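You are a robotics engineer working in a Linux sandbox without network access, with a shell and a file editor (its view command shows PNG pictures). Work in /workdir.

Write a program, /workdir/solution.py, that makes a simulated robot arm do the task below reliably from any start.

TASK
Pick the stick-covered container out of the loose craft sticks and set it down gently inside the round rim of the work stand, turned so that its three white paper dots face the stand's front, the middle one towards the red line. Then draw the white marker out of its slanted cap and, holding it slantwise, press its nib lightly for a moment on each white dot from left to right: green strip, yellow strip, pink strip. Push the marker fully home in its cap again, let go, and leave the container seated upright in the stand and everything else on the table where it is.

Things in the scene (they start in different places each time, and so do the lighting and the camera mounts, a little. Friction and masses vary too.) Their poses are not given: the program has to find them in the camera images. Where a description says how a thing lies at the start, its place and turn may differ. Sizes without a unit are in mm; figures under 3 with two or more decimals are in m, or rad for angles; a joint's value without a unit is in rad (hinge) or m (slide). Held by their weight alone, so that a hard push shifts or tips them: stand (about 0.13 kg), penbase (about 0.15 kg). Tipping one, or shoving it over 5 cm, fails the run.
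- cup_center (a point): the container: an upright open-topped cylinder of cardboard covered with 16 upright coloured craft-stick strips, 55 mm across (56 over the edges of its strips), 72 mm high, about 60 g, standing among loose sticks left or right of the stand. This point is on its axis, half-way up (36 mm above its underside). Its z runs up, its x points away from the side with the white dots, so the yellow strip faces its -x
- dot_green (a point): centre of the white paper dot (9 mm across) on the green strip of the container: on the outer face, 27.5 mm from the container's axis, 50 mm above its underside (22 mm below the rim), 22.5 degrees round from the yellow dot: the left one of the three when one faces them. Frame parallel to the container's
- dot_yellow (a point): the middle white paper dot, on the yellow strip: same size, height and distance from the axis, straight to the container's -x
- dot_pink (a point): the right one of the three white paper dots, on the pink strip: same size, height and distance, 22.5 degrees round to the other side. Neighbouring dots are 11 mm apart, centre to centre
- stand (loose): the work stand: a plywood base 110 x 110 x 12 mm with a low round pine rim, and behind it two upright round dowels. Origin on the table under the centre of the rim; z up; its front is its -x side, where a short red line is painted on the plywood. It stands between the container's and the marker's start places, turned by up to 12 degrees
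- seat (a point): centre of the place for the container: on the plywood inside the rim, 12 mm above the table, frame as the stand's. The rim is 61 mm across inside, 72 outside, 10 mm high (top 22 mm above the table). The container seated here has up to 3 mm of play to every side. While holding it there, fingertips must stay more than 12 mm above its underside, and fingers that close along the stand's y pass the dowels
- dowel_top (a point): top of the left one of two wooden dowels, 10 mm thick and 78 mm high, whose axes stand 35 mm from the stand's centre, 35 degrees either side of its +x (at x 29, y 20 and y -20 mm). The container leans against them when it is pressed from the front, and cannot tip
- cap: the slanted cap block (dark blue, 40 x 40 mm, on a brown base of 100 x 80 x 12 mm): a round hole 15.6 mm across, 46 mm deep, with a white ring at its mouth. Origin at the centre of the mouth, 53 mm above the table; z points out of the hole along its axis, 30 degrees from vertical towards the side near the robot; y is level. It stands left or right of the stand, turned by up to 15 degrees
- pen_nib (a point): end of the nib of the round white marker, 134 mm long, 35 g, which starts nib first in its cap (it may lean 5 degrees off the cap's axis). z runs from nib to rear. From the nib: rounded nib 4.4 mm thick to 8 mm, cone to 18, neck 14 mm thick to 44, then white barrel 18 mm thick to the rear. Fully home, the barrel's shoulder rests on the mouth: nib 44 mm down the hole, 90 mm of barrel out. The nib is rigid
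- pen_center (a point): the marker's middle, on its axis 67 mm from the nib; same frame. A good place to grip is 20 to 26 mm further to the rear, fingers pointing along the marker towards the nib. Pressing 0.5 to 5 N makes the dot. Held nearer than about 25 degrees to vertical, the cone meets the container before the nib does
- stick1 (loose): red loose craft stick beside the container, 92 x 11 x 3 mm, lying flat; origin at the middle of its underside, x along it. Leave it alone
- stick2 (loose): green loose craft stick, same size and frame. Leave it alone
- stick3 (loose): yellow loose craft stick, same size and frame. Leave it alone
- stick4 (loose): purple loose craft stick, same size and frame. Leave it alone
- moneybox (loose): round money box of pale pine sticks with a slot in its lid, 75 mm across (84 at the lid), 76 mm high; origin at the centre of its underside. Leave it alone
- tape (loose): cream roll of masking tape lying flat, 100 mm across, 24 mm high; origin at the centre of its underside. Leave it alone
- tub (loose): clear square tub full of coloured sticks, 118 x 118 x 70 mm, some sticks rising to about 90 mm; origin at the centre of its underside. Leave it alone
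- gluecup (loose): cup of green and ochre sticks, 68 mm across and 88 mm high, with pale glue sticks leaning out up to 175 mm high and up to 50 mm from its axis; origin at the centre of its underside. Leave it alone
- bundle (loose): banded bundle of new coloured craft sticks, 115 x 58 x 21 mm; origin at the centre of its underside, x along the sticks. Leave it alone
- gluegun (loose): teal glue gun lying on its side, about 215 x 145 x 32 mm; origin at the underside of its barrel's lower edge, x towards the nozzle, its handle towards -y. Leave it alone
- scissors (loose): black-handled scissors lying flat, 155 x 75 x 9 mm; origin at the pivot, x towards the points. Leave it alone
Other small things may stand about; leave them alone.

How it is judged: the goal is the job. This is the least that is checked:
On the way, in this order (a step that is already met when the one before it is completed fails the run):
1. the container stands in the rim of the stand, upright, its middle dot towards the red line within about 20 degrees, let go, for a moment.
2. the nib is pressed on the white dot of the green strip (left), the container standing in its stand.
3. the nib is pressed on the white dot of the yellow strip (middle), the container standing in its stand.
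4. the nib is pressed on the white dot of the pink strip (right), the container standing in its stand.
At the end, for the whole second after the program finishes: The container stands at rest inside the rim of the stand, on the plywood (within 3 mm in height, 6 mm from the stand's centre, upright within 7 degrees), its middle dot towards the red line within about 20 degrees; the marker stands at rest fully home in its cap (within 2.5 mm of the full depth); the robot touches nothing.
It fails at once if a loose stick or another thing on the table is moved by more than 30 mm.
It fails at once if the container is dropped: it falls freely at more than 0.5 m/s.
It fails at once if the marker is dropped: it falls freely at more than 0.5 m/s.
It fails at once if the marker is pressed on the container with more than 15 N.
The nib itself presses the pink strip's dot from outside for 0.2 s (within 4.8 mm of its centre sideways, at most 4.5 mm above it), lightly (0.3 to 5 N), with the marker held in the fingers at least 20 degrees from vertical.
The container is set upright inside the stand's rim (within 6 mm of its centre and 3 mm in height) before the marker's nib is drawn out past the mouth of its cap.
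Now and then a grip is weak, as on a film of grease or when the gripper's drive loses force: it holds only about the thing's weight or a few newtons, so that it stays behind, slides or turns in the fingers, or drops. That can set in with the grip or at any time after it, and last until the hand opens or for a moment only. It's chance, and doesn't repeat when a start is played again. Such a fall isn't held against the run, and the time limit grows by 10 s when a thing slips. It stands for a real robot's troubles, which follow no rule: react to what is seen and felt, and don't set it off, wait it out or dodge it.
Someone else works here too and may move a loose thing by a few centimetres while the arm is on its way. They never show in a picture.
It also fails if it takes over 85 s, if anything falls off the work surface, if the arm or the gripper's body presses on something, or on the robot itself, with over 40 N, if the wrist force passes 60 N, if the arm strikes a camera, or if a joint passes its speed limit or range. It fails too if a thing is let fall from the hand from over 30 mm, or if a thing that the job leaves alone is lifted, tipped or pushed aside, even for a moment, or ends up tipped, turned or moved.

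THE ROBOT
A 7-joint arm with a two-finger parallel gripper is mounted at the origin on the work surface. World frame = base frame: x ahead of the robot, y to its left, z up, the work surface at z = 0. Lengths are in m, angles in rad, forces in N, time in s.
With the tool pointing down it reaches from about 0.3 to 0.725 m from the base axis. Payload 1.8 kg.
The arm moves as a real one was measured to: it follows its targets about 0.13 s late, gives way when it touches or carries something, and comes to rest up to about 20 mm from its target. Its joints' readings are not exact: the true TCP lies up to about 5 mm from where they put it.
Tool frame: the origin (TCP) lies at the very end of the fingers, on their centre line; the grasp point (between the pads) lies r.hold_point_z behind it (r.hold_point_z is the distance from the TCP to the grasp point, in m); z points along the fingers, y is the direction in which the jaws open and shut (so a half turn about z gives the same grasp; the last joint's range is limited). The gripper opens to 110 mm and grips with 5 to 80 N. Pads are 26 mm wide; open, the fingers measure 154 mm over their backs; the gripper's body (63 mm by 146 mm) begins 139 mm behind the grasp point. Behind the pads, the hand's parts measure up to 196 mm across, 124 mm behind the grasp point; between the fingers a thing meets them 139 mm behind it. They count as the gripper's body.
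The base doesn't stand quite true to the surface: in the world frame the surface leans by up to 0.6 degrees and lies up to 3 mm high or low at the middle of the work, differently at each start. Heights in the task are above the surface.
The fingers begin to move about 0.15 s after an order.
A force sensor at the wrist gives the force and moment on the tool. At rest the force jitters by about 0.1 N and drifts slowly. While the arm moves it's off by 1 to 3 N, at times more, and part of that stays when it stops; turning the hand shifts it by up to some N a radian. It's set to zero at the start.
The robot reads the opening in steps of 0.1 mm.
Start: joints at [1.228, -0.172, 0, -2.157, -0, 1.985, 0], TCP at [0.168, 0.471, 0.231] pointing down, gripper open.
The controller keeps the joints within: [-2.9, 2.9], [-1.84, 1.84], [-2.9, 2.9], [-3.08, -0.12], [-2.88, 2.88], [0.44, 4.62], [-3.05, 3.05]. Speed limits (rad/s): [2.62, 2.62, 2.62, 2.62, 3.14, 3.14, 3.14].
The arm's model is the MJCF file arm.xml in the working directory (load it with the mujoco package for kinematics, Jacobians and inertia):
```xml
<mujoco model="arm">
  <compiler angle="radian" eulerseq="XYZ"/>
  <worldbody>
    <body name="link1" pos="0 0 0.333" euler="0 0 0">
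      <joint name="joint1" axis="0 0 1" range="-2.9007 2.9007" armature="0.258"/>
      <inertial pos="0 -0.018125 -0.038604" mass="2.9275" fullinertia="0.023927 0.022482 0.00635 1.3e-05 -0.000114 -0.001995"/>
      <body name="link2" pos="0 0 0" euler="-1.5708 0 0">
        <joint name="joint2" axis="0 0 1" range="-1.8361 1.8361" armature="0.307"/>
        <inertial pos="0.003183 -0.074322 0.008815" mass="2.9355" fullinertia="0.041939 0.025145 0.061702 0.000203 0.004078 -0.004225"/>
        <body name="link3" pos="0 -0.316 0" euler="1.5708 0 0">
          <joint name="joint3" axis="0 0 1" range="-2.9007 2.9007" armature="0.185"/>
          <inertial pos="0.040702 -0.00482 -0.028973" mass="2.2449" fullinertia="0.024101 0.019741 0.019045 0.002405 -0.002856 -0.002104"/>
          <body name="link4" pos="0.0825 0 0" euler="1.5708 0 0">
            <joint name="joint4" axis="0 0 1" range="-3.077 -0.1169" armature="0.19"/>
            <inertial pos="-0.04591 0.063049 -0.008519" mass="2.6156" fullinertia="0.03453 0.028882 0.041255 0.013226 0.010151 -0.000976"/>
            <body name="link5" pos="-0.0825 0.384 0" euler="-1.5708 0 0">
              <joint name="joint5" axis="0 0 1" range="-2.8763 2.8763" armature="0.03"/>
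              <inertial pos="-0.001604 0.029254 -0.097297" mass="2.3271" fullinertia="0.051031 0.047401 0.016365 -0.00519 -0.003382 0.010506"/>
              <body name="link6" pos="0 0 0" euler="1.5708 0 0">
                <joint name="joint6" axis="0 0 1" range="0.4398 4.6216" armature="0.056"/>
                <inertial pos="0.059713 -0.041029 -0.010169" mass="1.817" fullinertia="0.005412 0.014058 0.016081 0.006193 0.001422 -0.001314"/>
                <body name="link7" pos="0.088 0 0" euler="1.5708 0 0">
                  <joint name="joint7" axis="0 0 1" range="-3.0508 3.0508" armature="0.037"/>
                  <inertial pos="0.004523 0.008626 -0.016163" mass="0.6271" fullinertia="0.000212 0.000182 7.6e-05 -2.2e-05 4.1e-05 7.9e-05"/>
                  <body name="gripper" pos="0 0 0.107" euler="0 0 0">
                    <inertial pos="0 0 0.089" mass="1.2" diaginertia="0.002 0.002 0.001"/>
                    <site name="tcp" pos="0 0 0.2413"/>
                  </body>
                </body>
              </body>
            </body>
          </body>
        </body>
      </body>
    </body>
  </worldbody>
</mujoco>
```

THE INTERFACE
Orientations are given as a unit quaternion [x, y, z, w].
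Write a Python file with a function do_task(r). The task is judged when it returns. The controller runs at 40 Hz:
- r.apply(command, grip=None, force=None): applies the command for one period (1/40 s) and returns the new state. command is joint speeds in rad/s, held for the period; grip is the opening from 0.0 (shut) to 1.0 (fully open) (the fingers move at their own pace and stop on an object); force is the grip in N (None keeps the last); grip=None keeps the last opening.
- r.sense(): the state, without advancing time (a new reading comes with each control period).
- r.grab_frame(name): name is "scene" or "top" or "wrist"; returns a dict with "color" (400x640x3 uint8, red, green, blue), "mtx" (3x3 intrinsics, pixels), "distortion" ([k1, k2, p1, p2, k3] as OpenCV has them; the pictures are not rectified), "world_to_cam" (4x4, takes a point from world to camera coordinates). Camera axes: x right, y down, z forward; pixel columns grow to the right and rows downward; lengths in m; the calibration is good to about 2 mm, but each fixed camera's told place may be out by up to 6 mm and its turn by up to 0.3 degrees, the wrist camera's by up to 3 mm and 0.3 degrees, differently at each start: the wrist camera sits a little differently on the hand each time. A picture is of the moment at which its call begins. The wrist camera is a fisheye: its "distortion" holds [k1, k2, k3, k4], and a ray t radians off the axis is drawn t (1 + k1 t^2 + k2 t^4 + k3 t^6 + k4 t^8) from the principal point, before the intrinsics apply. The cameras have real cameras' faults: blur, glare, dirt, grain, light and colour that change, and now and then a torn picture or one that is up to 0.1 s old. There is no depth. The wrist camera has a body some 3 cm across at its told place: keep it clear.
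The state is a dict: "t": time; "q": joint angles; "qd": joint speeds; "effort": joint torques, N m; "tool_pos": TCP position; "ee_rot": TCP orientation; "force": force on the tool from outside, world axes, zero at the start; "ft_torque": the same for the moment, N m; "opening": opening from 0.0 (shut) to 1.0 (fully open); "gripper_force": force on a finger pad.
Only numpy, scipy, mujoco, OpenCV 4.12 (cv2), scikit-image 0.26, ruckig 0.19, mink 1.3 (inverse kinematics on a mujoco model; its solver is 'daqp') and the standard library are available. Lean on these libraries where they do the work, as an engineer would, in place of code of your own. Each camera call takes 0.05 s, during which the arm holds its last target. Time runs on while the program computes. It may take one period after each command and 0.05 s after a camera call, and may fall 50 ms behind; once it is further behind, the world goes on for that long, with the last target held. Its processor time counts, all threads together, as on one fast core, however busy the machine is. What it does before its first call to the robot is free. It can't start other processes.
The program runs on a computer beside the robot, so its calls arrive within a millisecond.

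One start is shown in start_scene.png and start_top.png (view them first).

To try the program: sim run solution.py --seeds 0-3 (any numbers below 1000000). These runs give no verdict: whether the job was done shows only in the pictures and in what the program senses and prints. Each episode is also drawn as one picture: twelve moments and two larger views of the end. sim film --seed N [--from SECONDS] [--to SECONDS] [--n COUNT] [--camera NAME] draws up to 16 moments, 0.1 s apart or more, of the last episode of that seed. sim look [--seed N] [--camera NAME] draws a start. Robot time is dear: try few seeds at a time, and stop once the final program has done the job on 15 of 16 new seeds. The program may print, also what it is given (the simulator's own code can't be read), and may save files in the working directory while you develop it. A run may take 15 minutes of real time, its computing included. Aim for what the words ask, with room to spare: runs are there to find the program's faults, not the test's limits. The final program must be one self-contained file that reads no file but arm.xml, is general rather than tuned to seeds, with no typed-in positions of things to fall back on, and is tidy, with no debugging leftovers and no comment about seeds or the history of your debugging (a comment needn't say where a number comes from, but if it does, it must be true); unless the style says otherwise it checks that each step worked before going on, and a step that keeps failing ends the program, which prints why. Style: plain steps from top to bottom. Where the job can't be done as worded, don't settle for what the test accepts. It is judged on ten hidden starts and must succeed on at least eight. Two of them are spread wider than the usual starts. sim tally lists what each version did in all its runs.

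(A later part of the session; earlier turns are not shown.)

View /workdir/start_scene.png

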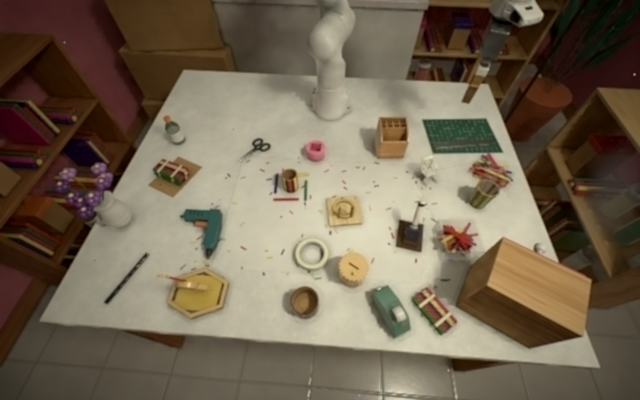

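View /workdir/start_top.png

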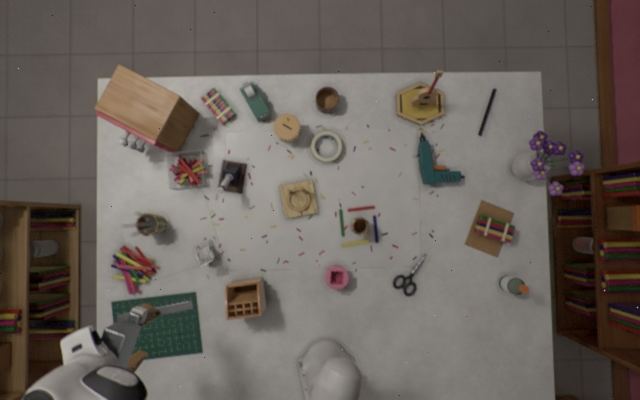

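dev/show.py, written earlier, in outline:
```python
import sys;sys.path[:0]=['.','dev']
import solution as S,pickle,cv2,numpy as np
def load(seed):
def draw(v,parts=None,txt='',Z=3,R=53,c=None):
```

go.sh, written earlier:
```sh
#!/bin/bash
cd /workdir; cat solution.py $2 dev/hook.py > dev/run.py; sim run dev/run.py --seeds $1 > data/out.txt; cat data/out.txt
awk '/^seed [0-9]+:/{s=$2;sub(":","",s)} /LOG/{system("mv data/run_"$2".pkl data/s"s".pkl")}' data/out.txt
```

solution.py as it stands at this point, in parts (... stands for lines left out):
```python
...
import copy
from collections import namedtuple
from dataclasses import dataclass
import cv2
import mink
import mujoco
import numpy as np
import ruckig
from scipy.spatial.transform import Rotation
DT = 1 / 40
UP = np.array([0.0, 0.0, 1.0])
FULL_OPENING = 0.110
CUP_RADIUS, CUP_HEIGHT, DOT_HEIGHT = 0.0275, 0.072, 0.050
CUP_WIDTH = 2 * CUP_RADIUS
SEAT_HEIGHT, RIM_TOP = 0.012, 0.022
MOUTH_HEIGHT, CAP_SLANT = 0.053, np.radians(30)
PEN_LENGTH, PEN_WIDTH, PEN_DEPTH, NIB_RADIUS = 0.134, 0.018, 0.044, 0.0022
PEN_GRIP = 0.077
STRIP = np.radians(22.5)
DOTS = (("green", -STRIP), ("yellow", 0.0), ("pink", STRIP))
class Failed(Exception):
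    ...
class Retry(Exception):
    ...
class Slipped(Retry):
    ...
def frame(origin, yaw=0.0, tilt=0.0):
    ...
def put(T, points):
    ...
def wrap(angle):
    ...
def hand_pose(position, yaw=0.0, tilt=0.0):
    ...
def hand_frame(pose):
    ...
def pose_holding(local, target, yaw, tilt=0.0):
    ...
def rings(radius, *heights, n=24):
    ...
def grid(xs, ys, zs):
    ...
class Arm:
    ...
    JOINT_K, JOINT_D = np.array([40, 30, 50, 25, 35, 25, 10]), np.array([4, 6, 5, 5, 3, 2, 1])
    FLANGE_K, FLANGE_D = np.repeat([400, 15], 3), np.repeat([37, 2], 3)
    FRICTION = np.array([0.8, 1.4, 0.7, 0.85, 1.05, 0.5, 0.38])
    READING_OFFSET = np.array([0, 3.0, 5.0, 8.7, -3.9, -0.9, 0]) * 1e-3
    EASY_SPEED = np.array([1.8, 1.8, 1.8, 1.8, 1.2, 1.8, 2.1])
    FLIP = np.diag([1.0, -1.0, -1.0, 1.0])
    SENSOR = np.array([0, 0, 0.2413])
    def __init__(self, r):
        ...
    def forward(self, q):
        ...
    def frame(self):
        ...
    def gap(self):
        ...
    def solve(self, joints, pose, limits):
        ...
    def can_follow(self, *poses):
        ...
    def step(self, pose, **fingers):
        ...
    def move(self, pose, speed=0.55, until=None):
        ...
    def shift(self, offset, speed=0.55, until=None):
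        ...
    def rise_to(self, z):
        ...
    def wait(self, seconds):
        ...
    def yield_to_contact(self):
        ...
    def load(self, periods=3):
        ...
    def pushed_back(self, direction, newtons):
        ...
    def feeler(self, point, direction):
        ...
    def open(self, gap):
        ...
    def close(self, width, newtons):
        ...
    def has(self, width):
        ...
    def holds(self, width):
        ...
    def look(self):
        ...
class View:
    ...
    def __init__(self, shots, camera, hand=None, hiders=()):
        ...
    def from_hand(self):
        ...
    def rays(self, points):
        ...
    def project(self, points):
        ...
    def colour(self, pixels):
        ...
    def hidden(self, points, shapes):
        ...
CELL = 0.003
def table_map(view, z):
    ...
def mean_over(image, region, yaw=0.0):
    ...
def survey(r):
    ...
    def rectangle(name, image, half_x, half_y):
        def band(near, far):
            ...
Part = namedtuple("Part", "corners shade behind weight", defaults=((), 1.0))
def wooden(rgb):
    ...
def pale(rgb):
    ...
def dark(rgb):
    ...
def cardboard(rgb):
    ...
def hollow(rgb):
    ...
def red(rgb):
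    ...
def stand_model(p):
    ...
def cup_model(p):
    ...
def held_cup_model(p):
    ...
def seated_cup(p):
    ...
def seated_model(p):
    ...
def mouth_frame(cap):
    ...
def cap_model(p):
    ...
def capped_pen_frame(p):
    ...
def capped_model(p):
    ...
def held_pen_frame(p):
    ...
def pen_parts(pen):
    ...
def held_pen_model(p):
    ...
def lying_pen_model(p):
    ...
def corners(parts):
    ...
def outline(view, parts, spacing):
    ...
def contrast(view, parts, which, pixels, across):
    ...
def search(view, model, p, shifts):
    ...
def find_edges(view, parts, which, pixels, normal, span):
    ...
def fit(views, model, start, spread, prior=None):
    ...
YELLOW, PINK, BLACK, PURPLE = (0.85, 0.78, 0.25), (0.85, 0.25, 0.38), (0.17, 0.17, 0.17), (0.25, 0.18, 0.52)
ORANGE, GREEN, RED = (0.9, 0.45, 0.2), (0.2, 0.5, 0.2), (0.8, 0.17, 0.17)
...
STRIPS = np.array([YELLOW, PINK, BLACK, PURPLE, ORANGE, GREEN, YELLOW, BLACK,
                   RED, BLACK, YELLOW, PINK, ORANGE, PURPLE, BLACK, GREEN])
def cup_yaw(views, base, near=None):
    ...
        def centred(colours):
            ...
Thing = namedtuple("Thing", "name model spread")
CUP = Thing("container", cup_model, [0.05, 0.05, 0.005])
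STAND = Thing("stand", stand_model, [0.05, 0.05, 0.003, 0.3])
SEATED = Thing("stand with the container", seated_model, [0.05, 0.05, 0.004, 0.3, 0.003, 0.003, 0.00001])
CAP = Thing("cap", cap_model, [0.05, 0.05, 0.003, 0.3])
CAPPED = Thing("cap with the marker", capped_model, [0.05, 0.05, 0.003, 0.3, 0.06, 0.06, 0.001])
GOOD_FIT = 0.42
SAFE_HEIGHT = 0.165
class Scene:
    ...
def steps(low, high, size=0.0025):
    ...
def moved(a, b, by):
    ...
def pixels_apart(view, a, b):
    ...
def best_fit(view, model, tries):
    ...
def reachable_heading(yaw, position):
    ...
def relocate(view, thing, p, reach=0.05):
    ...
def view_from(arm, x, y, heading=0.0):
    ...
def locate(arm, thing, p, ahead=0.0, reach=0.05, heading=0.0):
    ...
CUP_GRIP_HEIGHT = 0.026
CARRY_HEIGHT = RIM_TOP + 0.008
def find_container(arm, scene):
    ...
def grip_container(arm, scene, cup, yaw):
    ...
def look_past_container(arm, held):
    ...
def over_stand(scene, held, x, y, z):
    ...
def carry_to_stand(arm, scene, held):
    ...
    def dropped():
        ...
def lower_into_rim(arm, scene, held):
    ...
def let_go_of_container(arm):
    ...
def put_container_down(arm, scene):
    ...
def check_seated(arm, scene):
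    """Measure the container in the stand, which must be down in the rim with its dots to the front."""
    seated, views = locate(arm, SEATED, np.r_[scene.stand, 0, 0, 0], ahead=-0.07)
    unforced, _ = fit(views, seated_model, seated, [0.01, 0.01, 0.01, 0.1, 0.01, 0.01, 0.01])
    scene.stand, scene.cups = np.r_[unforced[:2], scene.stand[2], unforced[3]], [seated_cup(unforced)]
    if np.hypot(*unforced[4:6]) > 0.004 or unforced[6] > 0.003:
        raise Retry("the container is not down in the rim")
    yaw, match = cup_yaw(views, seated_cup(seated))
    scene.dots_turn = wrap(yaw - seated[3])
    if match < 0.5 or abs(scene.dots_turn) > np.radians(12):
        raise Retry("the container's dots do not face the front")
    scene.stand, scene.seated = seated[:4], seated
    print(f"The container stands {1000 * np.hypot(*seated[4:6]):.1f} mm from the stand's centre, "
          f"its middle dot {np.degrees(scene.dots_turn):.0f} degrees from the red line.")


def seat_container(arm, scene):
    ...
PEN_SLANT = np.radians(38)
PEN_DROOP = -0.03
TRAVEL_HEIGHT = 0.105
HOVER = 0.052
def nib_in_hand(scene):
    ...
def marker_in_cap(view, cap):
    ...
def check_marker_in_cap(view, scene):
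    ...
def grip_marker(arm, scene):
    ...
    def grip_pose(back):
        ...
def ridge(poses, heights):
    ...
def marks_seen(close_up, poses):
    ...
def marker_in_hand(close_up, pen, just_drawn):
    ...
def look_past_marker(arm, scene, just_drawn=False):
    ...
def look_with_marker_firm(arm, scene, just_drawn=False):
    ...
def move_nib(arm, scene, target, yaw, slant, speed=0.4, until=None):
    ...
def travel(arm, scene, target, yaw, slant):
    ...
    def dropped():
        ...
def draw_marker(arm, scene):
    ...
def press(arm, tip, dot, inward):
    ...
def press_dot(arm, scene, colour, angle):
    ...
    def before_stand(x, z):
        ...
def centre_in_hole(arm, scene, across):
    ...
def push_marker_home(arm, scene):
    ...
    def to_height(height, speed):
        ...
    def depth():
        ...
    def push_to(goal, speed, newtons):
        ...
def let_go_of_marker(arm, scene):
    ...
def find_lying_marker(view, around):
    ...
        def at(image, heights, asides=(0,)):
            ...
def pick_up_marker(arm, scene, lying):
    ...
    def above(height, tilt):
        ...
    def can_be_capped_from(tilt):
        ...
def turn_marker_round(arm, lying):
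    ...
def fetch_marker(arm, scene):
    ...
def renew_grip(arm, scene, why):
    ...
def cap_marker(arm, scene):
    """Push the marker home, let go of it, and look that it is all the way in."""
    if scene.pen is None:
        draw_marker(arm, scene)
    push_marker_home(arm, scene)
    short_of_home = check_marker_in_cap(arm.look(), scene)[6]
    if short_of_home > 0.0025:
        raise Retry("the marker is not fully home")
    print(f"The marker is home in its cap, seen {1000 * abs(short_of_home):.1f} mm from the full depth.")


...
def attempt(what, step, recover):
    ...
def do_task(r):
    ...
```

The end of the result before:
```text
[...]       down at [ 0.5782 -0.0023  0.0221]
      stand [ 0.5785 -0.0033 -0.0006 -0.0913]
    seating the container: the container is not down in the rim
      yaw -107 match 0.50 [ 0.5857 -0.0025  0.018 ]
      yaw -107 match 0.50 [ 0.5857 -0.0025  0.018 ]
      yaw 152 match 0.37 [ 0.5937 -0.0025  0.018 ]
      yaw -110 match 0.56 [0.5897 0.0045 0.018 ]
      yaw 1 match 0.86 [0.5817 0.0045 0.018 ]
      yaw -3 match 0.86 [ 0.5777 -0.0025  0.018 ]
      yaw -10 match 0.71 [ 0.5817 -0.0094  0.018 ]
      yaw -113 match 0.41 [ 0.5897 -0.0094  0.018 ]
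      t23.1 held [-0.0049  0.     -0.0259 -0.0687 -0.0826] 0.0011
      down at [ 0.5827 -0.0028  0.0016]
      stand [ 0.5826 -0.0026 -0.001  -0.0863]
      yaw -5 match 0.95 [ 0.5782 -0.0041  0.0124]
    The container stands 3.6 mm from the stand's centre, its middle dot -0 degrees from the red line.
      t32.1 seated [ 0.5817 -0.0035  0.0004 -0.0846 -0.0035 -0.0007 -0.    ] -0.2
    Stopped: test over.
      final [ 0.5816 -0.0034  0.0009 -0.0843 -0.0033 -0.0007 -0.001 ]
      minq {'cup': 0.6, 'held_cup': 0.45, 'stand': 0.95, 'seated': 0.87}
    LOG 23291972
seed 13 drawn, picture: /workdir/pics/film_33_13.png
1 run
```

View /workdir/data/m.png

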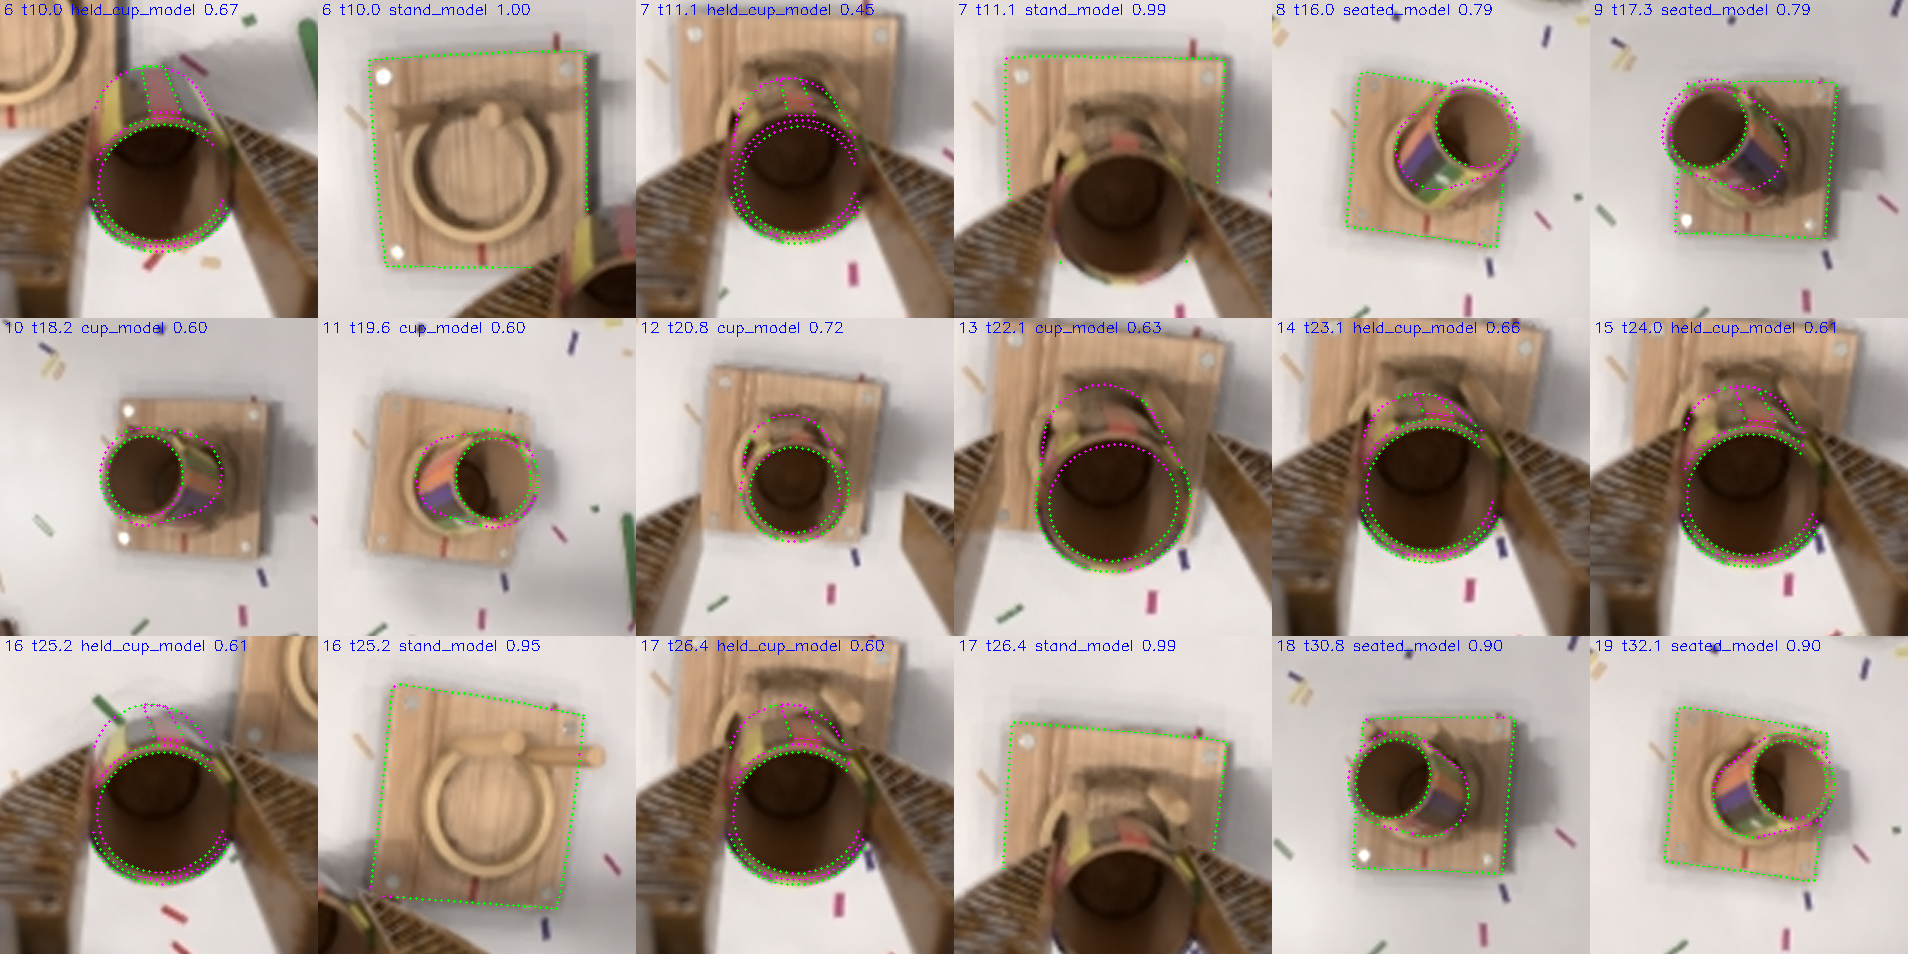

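```bash
cd /workdir && python - <<'E'
exec(open('dev/ed.py').read())
rep("np.hypot(*unforced[4:6]) > 0.004","np.hypot(*unforced[4:6]) > 0.005")
rep('''    print(f"The container stands {1000 * np.hypot(*seated[4:6]):.1f} mm from the stand's centre, "
          f"its middle dot {np.degrees(scene.dots_turn):.0f} degrees''','''    print(f"The container stands {1000 * np.hypot(*seated[4:6]):.1f} mm from the stand's centre, "
          f"its middle dot {abs(np.degrees(scene.dots_turn)):.0f} degrees''')
save()
import ast,re
t=ast.parse(s)
names=[n.name for n in ast.walk(t) if isinstance(n,(ast.FunctionDef,ast.ClassDef))]+[x.id for n in ast.walk(t) if isinstance(n,ast.Assign) for tg in n.targets for x in ast.walk(tg) if isinstance(x,ast.Name)]
print([n for n in set(names) if len(re.findall(r'\b'+n+r'\b',s))<2])
for f in ast.walk(t):
    if isinstance(f,ast.FunctionDef):
        used={x.id for x in ast.walk(f) if isinstance(x,ast.Name) and isinstance(x.ctx,ast.Load)}
        un=[a.arg for a in f.args.args if a.arg not in used]+[x.id for x in ast.walk(f) if isinstance(x,ast.Name) and isinstance(x.ctx,ast.Store) and x.id not in used and x.id!='_']
        if un: print(f.name,un)
E
awk 'length>120' solution.py; grep -n '#' solution.py; sim run solution.py --seeds 100-103
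```

```text
['do_task']
43:# ---------------------------------------------------------------- geometry
85:# ---------------------------------------------------------------- arm
90:    # A model of the arm: its springs and dampers, its joint friction, and its readings' offsets.
195:            # Slow down where a joint would race, as the forearm does with the wrist nearly straight.
267:# ---------------------------------------------------------------- pictures
377:# A model maps a thing's pose to convex parts. A part's outline shows as a drop in its `shade`
378:# from inside to outside, except where it is `behind` other parts of the model.
568:            # The extra unknowns let blur swell or shrink each outline a little.
584:# The container's strips, anticlockwise from above, beginning with the one under the middle dot.
614:# ---------------------------------------------------------------- looking for things
616:# `spread` is how far each number of a thing's pose may be from what is expected.
630:    stand: np.ndarray            # pose as in stand_model
631:    cap: np.ndarray              # pose as in cap_model
632:    cups: list                   # places where the container may stand, the likeliest first
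633:    cap_measured: bool = False   # whether the wrist camera has measured the cap
634:    seated: np.ndarray = None    # pose as in seated_model, once the container is in the stand
635:    dots_turn: float = 0.0       # the seated container's yaw from the stand's
636:    pen: np.ndarray = None       # pose as in held_pen_model, while the marker is in the hand
637:    lying: np.ndarray = None     # where to look for the marker, if it has fallen
708:# ---------------------------------------------------------------- the container
719:    if match < 0.7:  # if it leans, its strips lie aside of its top
749:    # The fingers centre the container, so any offset seen across them is the camera's.
864:# ---------------------------------------------------------------- the marker
1011:        # The light stand slides before the force gets large: then a weaker, longer press has to do.
1015:        # Bearing down a little, as a hand does, keeps the stand from sliding so soon.
1089:    for across in (x, y, x, None):  # where the marker catches, centre it in this direction and push again
1099:        # The nib met the block's face, which shows where along the camera's line of sight it is.
1230:# ---------------------------------------------------------------- the job
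1251:        arm.move(hand_pose([0.33, 0.30, 0.22], 0.6))  # swing in high, clear of the things at the side
seed 100: ran (79.47 s, 0.49 s of it while the program computed)
  peaks (forces smoothed over 0.04 s; joint_speed as a share of its limit): {'wrist_N': 4.11, 'joint_speed': 0.55}
  printed:
    The container stands 0.1 mm from the stand's centre, its middle dot 1 degrees from the red line.
    Pressed the green strip's dot with 0.63 N.
    Pressed the yellow strip's dot with 0.65 N.
    Pressed the pink strip's dot with 0.60 N.
    capping the marker: the marker is not fully home
    capping the marker: the marker is not fully home
    capping the marker: the marker is not fully home
    capping the marker: the marker is not fully home
    Stopped: capping the marker keeps failing: the marker is not fully home.
seed 101: ran (81.03 s, 0.46 s of it while the program computed)
  peaks (forces smoothed over 0.04 s; joint_speed as a share of its limit): {'wrist_N': 4.28, 'joint_speed': 0.54}
  printed:
    The container stands 1.0 mm from the stand's centre, its middle dot 2 degrees from the red line.
    Pressed the green strip's dot with 0.59 N.
    Pressed the yellow strip's dot with 0.56 N.
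    Pressed the pink strip's dot with 0.59 N.
    capping the marker: the marker is not fully home
    capping the marker: the marker is not fully home
    capping the marker: the marker is not fully home
    capping the marker: the marker is not fully home
    Stopped: capping the marker keeps failing: the marker is not fully home.
seed 102: ran (44.46 s, 0.33 s of it while the program computed)
  peaks (forces smoothed over 0.04 s; joint_speed as a share of its limit): {'wrist_N': 4.42, 'joint_speed': 0.54}; upsets: ['stand was moved 26 mm at 2.0 s']
  printed:
    The container stands 0.8 mm from the stand's centre, its middle dot 2 degrees from the red line.
    Pressed the green strip's dot with 0.70 N.
    Pressed the yellow strip's dot with 0.70 N.
    Pressed the pink strip's dot with 0.66 N.
    The marker is home in its cap, seen 1.3 mm from the full depth.
    Done.
seed 103: ran (46.67 s, 0.32 s of it while the program computed)
  peaks (forces smoothed over 0.04 s; joint_speed as a share of its limit): {'wrist_N': 4.45, 'joint_speed': 0.69}; upsets: ['stand was moved 18 mm at 2.0 s']
  printed:
    The grip is weak: gripping again.
    The container stands 1.1 mm from the stand's centre, its middle dot 2 degrees from the red line.
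    Pressed the green strip's dot with 0.69 N.
    Pressed the yellow strip's dot with 0.68 N.
    Pressed the pink strip's dot with 0.80 N.
    The marker is home in its cap, seen 0.0 mm from the full depth.
    Done.
seed 100 drawn, picture: /workdir/pics/film_37_100.png
seed 101 drawn, picture: /workdir/pics/film_37_101.png
seed 102 drawn, picture: /workdir/pics/film_37_102.png
seed 103 drawn, picture: /workdir/pics/film_37_103.png
4 run
```

```bash
cd /workdir && (echo "TMAX=48") > dev/x.py; dev/go.sh 100 dev/x.py | grep -v '^    *\(File\|~\|\^\)' | head -24; cat > dev/t_home.py <<'E'
import sys;sys.path[:0]=['.','dev']
from show import *
from solution import *
T=[]
for s in [1,2,3,4,5,6,7,8,9,12,100]:
    L=load(s)
    st=L['steps'];ts=np.array([x['t'] for _,x in st])
    for i,v in enumerate(L['V']):
        fs=[f for f in L['fits'] if f['views']==[i] and f['model']=='capped_model' and f['spread'][6]>0.002]
        if not fs: continue
        prev=[f for f in L['fits'] if f['views'][0]<i and f['model'] in('cap_model','capped_model')]
        cap=prev[-1]['p'][:4]
        c=marker_in_cap(v,cap)
        o=[relocate(v,CAPPED,np.r_[cap,0,PEN_DROOP,0])]
        print(s,i,round(v.t,1),'logged',fs[-1]['p'][4:],'now',c[4:],'capdiff',((c-o[0])[:3]*1e3).round(1))
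        if s in(100,12,4): T.append(draw(v,capped_model(c),f'{s} {i} {c[6]*1e3:.1f}',Z=6,R=36))
sheet(T,4)
E
python dev/t_home.py
```

View /workdir/data/m.png

```text
seed 100: ran (49.38 s, 0.48 s of it while the program computed)
  peaks (forces smoothed over 0.04 s; joint_speed as a share of its limit): {'wrist_N': 4.07, 'joint_speed': 0.55}
  printed:
      yaw 43 match 0.86 [ 0.5603  0.2596 -0.002 ]
      t7.4 held [-0.0002  0.     -0.0263 -0.001  -0.0173] -0.0006
      down at [ 0.6514 -0.0276 -0.0023]
      stand [ 0.6511 -0.0277 -0.0026 -0.1769]
      yaw -9 match 0.87 [ 0.6514 -0.0289  0.0102]
    The container stands 0.1 mm from the stand's centre, its middle dot 1 degrees from the red line.
      t17.2 seated [ 0.6515 -0.0288 -0.0018 -0.1792 -0.0001 -0.     -0.    ] 1.3
      t29.5 press 0.63 dur 1.3 f 0.63 max 0.81 touch 0.4 end 2.5 side -0.1 z -1.0
    Pressed the green strip's dot with 0.63 N.
      t32.5 press 0.63 dur 1.2 f 0.63 max 0.75 touch 0.7 end 1.8 side 0.0 z -1.1
    Pressed the yellow strip's dot with 0.63 N.
      t35.5 press 0.61 dur 1.2 f 0.61 max 0.71 touch 0.7 end 2.3 side 0.1 z -0.8
    Pressed the pink strip's dot with 0.61 N.
      t41.6 nib in cap [ 0.0004 -0.0003 -0.0453] [ 0.6152 -0.292  -0.0024 -0.1053] [-0.0009 -0.0001  0.0182  0.6657] stand [ 0.6543 -0.0288 -0.0018 -0.1794  0.001  -0.0001  0.    ]
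    capping the marker: the marker is not fully home
    Traceback (most recent call last):
1 22 44.1 logged [ 0.0044 -0.0298 -0.0004] now [ 0.0049 -0.032  -0.0004] capdiff [-0. -0. -0.]
2 22 43.9 logged [ 0.0437 -0.0941  0.0008] now [ 0.0352 -0.0271  0.0041] capdiff [ 0. -0. -0.]
3 22 45.0 logged [ 0.006  -0.0624  0.0002] now [ 0.0036 -0.0262  0.0021] capdiff [-0. -0. -0.]
4 23 50.4 logged [-0.0002 -0.0254 -0.0007] now [-0.0001 -0.0341 -0.0012] capdiff [-0.2 -0.  -0. ]
5 22 47.4 logged [ 0.0083 -0.0747  0.0002] now [ 0.0061 -0.0335  0.002 ] capdiff [0.1 0.  0. ]
6 29 63.7 logged [ 0.0098 -0.0322 -0.0004] now [ 0.0094 -0.0323 -0.0003] capdiff [-0.1 -0.  -0. ]
7 29 61.2 logged [-0.0108 -0.0576  0.0001] now [-0.012  -0.0284  0.0016] capdiff [-0.  -0.  -0.1]
8 22 51.2 logged [-0.0157 -0.0956  0.0008] now [-0.0175 -0.031   0.0036] capdiff [ 0.1 -0.  -0. ]
9 22 47.4 logged [-0.0173 -0.057  -0.0001] now [-0.0154 -0.0329  0.0007] capdiff [-0.3  0.1 -0. ]
100 12 20.5 logged [-0.0012 -0.0329  0.0003] now [-0.0012 -0.0329  0.0003] capdiff [-0.1 -0.  -0. ]
100 22 43.0 logged [-0.0087 -0.0299  0.0031] now [-0.0087 -0.0299  0.0031] capdiff [ 0.  0. -0.]
100 23 44.8 logged [-0.007  -0.0299  0.0031] now [-0.007  -0.0299  0.0031] capdiff [ 0. -0. -0.]
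```

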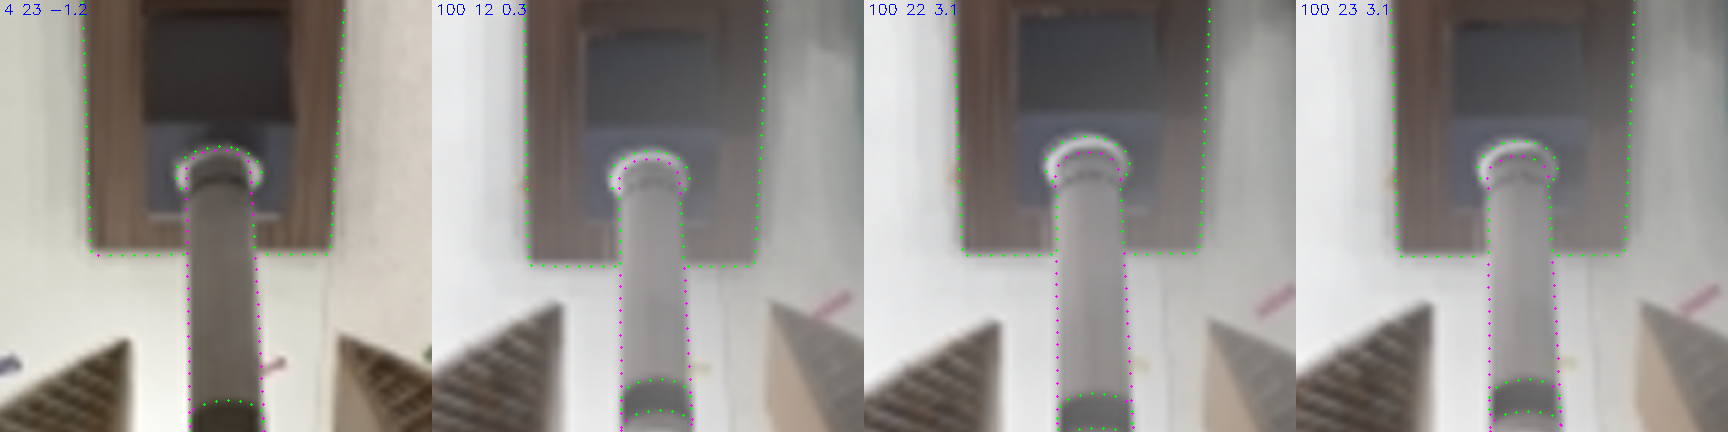

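```bash
cd /workdir && cat > dev/t_home.py <<'E'
import sys;sys.path[:0]=['.','dev']
from show import *
from solution import *
for s in [1,2,3,4,5,6,7,8,9,11,12,100]:
    L=load(s)
    f=[f for f in L['fits'] if f['model']=='capped_model' and len(f['views'])==2][0]
    a,b=f['views'];front=L['V'][b+1];c=marker_in_cap(front,f['p'][:4])
    out=[]
    for V in ([front,L['V'][a]],[front,L['V'][b]],[L['V'][a],L['V'][b]]):
        p,q=fit(V,capped_model,c,[.01,.01,.003,.1,.1,.1,.01]);out.append((round(p[5],3),round(p[6]*1e3,1),round(q,2)))
    print(s,round(c[6]*1e3,1),np.array(out).tolist())
E
python dev/t_home.py
```

```text
1 -0.3 [[-0.04, -1.1, 0.75], [-0.041, -0.9, 0.78], [-0.036, -0.6, 0.77]]
2 1.2 [[-0.056, -0.1, 0.74], [-0.069, -1.4, 0.76], [-0.06, -0.9, 0.73]]
3 1.4 [[-0.063, -0.7, 0.73], [-0.073, -1.3, 0.72], [-0.062, -0.7, 0.76]]
4 0.1 [[-0.046, -0.8, 0.73], [-0.051, -1.2, 0.71], [-0.041, -0.2, 0.8]]
5 0.9 [[-0.055, -0.4, 0.75], [-0.047, 0.3, 0.72], [-0.048, -0.2, 0.72]]
6 -0.0 [[-0.059, -1.8, 0.71], [-0.038, -0.3, 0.71], [-0.036, 0.1, 0.74]]
7 0.8 [[-0.051, -0.3, 0.76], [-0.048, 0.1, 0.77], [-0.048, -0.0, 0.77]]
8 0.9 [[-0.058, -1.4, 0.71], [-0.053, -0.5, 0.71], [-0.05, -1.3, 0.74]]
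9 1.0 [[-0.055, -0.7, 0.71], [-0.05, -0.0, 0.67], [-0.044, 0.2, 0.71]]
11 1.0 [[-0.073, -1.6, 0.74], [-0.07, -1.2, 0.74], [-0.061, -0.3, 0.78]]
Traceback (most recent call last):
  File "/workdir/dev/t_home.py", line 6, in <module>
    f=[f for f in L['fits'] if f['model']=='capped_model' and len(f['views'])==2][0]
      ~~~~~~~~~~~~~~~~~~~~~~~~~~~~~~~~~~~~~~~~~~~~~~~~~~~~~~~~~~~~~~~~~~~~~~~~~~~^^^
IndexError: list index out of range
```

```bash
cd /workdir && python - <<'E'
exec(open('dev/ed.py').read())
between("    short_of_home = check_marker_in_cap","    print(f\"The marker is home",'''    front = arm.look()
    capped = check_marker_in_cap(front, scene)
    # From the front alone, a marker that leans in the hole looks like one that stands proud.
    side = view_from(arm, capped[0], capped[1] + np.copysign(0.12, scene.stand[1] - capped[1]))
    short_of_home = fit([front, side], capped_model, capped, [0.01, 0.01, 0.003, 0.1, 0.1, 0.1, 0.01])[0][6]
    if short_of_home > 0.002:
        raise Retry("the marker is not fully home")
''')
save()
E
sim run solution.py --seeds 100-101
```

```text
seed 100: ran (56.03 s, 0.31 s of it while the program computed)
  peaks (forces smoothed over 0.04 s; joint_speed as a share of its limit): {'wrist_N': 5.66, 'joint_speed': 0.78}
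  printed:
    The container stands 0.1 mm from the stand's centre, its middle dot 1 degrees from the red line.
    pressing the green dot: the marker has slipped
    Pressed the green strip's dot with 0.62 N.
    Pressed the yellow strip's dot with 0.63 N.
    Pressed the pink strip's dot with 0.60 N.
    The marker is home in its cap, seen 1.3 mm from the full depth.
    Done.
seed 101: ran (46.84 s, 0.34 s of it while the program computed)
  peaks (forces smoothed over 0.04 s; joint_speed as a share of its limit): {'wrist_N': 4.31, 'joint_speed': 0.54}
  printed:
    The container stands 1.0 mm from the stand's centre, its middle dot 2 degrees from the red line.
    Pressed the green strip's dot with 0.55 N.
    Pressed the yellow strip's dot with 0.60 N.
    Pressed the pink strip's dot with 0.59 N.
    The marker is home in its cap, seen 1.5 mm from the full depth.
    Done.
seed 100 drawn, picture: /workdir/pics/film_40_100.png
seed 101 drawn, picture: /workdir/pics/film_40_101.png
2 run
```

```bash
cd /workdir && python - <<'E'
exec(open('dev/ed.py').read())
rep('''seen {1000 * abs(short_of_home):.1f} mm from the full depth.")''','''seen {1000 * (PEN_DEPTH - short_of_home):.1f} mm deep.")''')
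save()
E
sim run solution.py --seeds 104-107
```

```text
seed 104: ran (48.17 s, 0.34 s of it while the program computed)
  peaks (forces smoothed over 0.04 s; joint_speed as a share of its limit): {'wrist_N': 4.49, 'joint_speed': 0.68}
  printed:
    The container stands 0.8 mm from the stand's centre, its middle dot 1 degrees from the red line.
    Pressed the green strip's dot with 0.59 N.
    Pressed the yellow strip's dot with 0.76 N.
    Pressed the pink strip's dot with 0.72 N.
    The marker is home in its cap, seen 44.0 mm deep.
    Done.
seed 105: ran (47.66 s, 0.41 s of it while the program computed)
  peaks (forces smoothed over 0.04 s; joint_speed as a share of its limit): {'wrist_N': 4.35, 'joint_speed': 0.68}; upsets: ['stand was moved 29 mm at 2.1 s']
  printed:
    The container stands 0.5 mm from the stand's centre, its middle dot 2 degrees from the red line.
    Pressed the green strip's dot with 0.69 N.
    Pressed the yellow strip's dot with 0.71 N.
    Pressed the pink strip's dot with 0.62 N.
    The marker is home in its cap, seen 44.5 mm deep.
    Done.
seed 106: ran (46.14 s, 0.37 s of it while the program computed)
  peaks (forces smoothed over 0.04 s; joint_speed as a share of its limit): {'wrist_N': 4.51, 'joint_speed': 0.51}
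  printed:
    The container stands 0.5 mm from the stand's centre, its middle dot 1 degrees from the red line.
    Pressed the green strip's dot with 0.62 N.
    Pressed the yellow strip's dot with 0.70 N.
    Pressed the pink strip's dot with 0.67 N.
    The marker is home in its cap, seen 43.4 mm deep.
    Done.
seed 107: ran (47.84 s, 0.34 s of it while the program computed)
  peaks (forces smoothed over 0.04 s; joint_speed as a share of its limit): {'wrist_N': 4.32, 'joint_speed': 0.71}
  printed:
    The container stands 0.9 mm from the stand's centre, its middle dot 0 degrees from the red line.
    Pressed the green strip's dot with 0.62 N.
    Pressed the yellow strip's dot with 0.63 N.
    Pressed the pink strip's dot with 0.65 N.
    The marker is home in its cap, seen 43.1 mm deep.
    Done.
seed 104 drawn, picture: /workdir/pics/film_44_104.png
seed 105 drawn, picture: /workdir/pics/film_44_105.png
seed 106 drawn, picture: /workdir/pics/film_44_106.png
seed 107 drawn, picture: /workdir/pics/film_44_107.png
4 run
```

View /workdir/pics/film_44_107.png

```bash
cd /workdir && sim run solution.py --seeds 108-111
```

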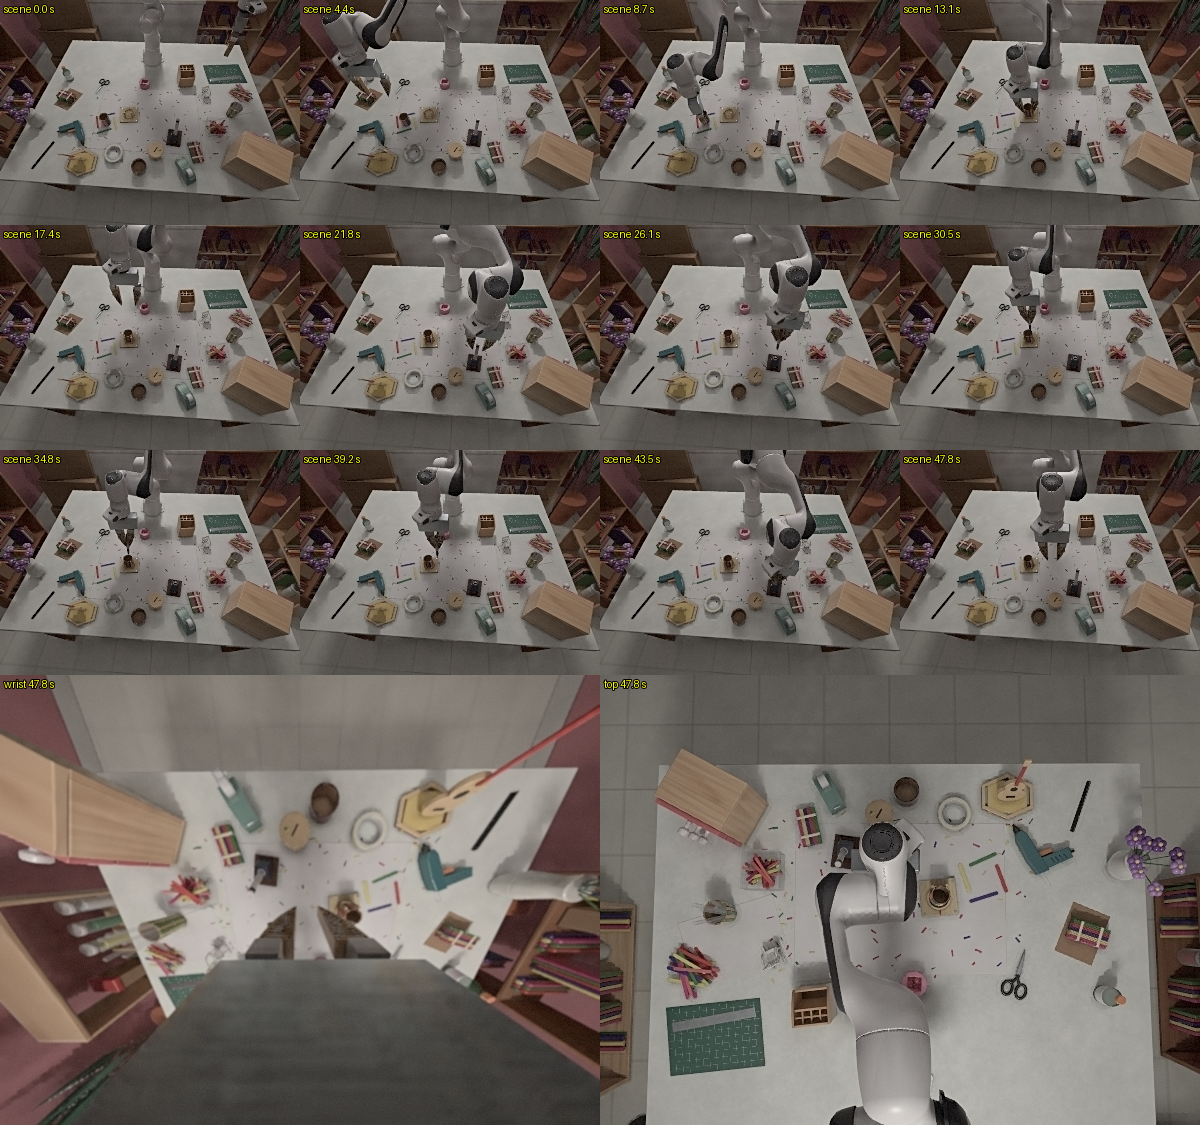

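```text
seed 108: ran (62.19 s, 0.47 s of it while the program computed)
  peaks (forces smoothed over 0.04 s; joint_speed as a share of its limit): {'wrist_N': 4.27, 'joint_speed': 0.69}; upsets: ['stand was moved 27 mm at 2.4 s']
  printed:
    The grip is weak: gripping again.
    The container stands 4.4 mm from the stand's centre, its middle dot 0 degrees from the red line.
    Pressed the green strip's dot with 0.66 N.
    Pressed the yellow strip's dot with 0.70 N.
    Pressed the pink strip's dot with 0.66 N.
    capping the marker: the marker is not fully home
    The marker is home in its cap, seen 47.7 mm deep.
    Done.
seed 109: ran (46.92 s, 0.34 s of it while the program computed)
  peaks (forces smoothed over 0.04 s; joint_speed as a share of its limit): {'wrist_N': 3.94, 'joint_speed': 0.57}
  printed:
    The container stands 1.1 mm from the stand's centre, its middle dot 0 degrees from the red line.
    Pressed the green strip's dot with 0.71 N.
    Pressed the yellow strip's dot with 0.69 N.
    Pressed the pink strip's dot with 0.65 N.
    The marker is home in its cap, seen 43.6 mm deep.
    Done.
seed 110: ran (56.09 s, 0.37 s of it while the program computed)
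  peaks (forces smoothed over 0.04 s; joint_speed as a share of its limit): {'wrist_N': 5.34, 'joint_speed': 0.51}
  printed:
    seating the container: the container slips as it is lifted
    The container stands 1.0 mm from the stand's centre, its middle dot 0 degrees from the red line.
    Pressed the green strip's dot with 0.72 N.
    Pressed the yellow strip's dot with 0.71 N.
    Pressed the pink strip's dot with 0.74 N.
    The marker is home in its cap, seen 43.9 mm deep.
    Done.
seed 111: ran (46.93 s, 0.33 s of it while the program computed)
  peaks (forces smoothed over 0.04 s; joint_speed as a share of its limit): {'wrist_N': 4.65, 'joint_speed': 0.7}
  printed:
    The container stands 1.3 mm from the stand's centre, its middle dot 1 degrees from the red line.
    Pressed the green strip's dot with 0.54 N.
    Pressed the yellow strip's dot with 0.68 N.
    Pressed the pink strip's dot with 0.67 N.
    The marker is home in its cap, seen 43.2 mm deep.
    Done.
seed 108 drawn, picture: /workdir/pics/film_48_108.png
seed 109 drawn, picture: /workdir/pics/film_48_109.png
seed 110 drawn, picture: /workdir/pics/film_48_110.png
seed 111 drawn, picture: /workdir/pics/film_48_111.png
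4 run
```

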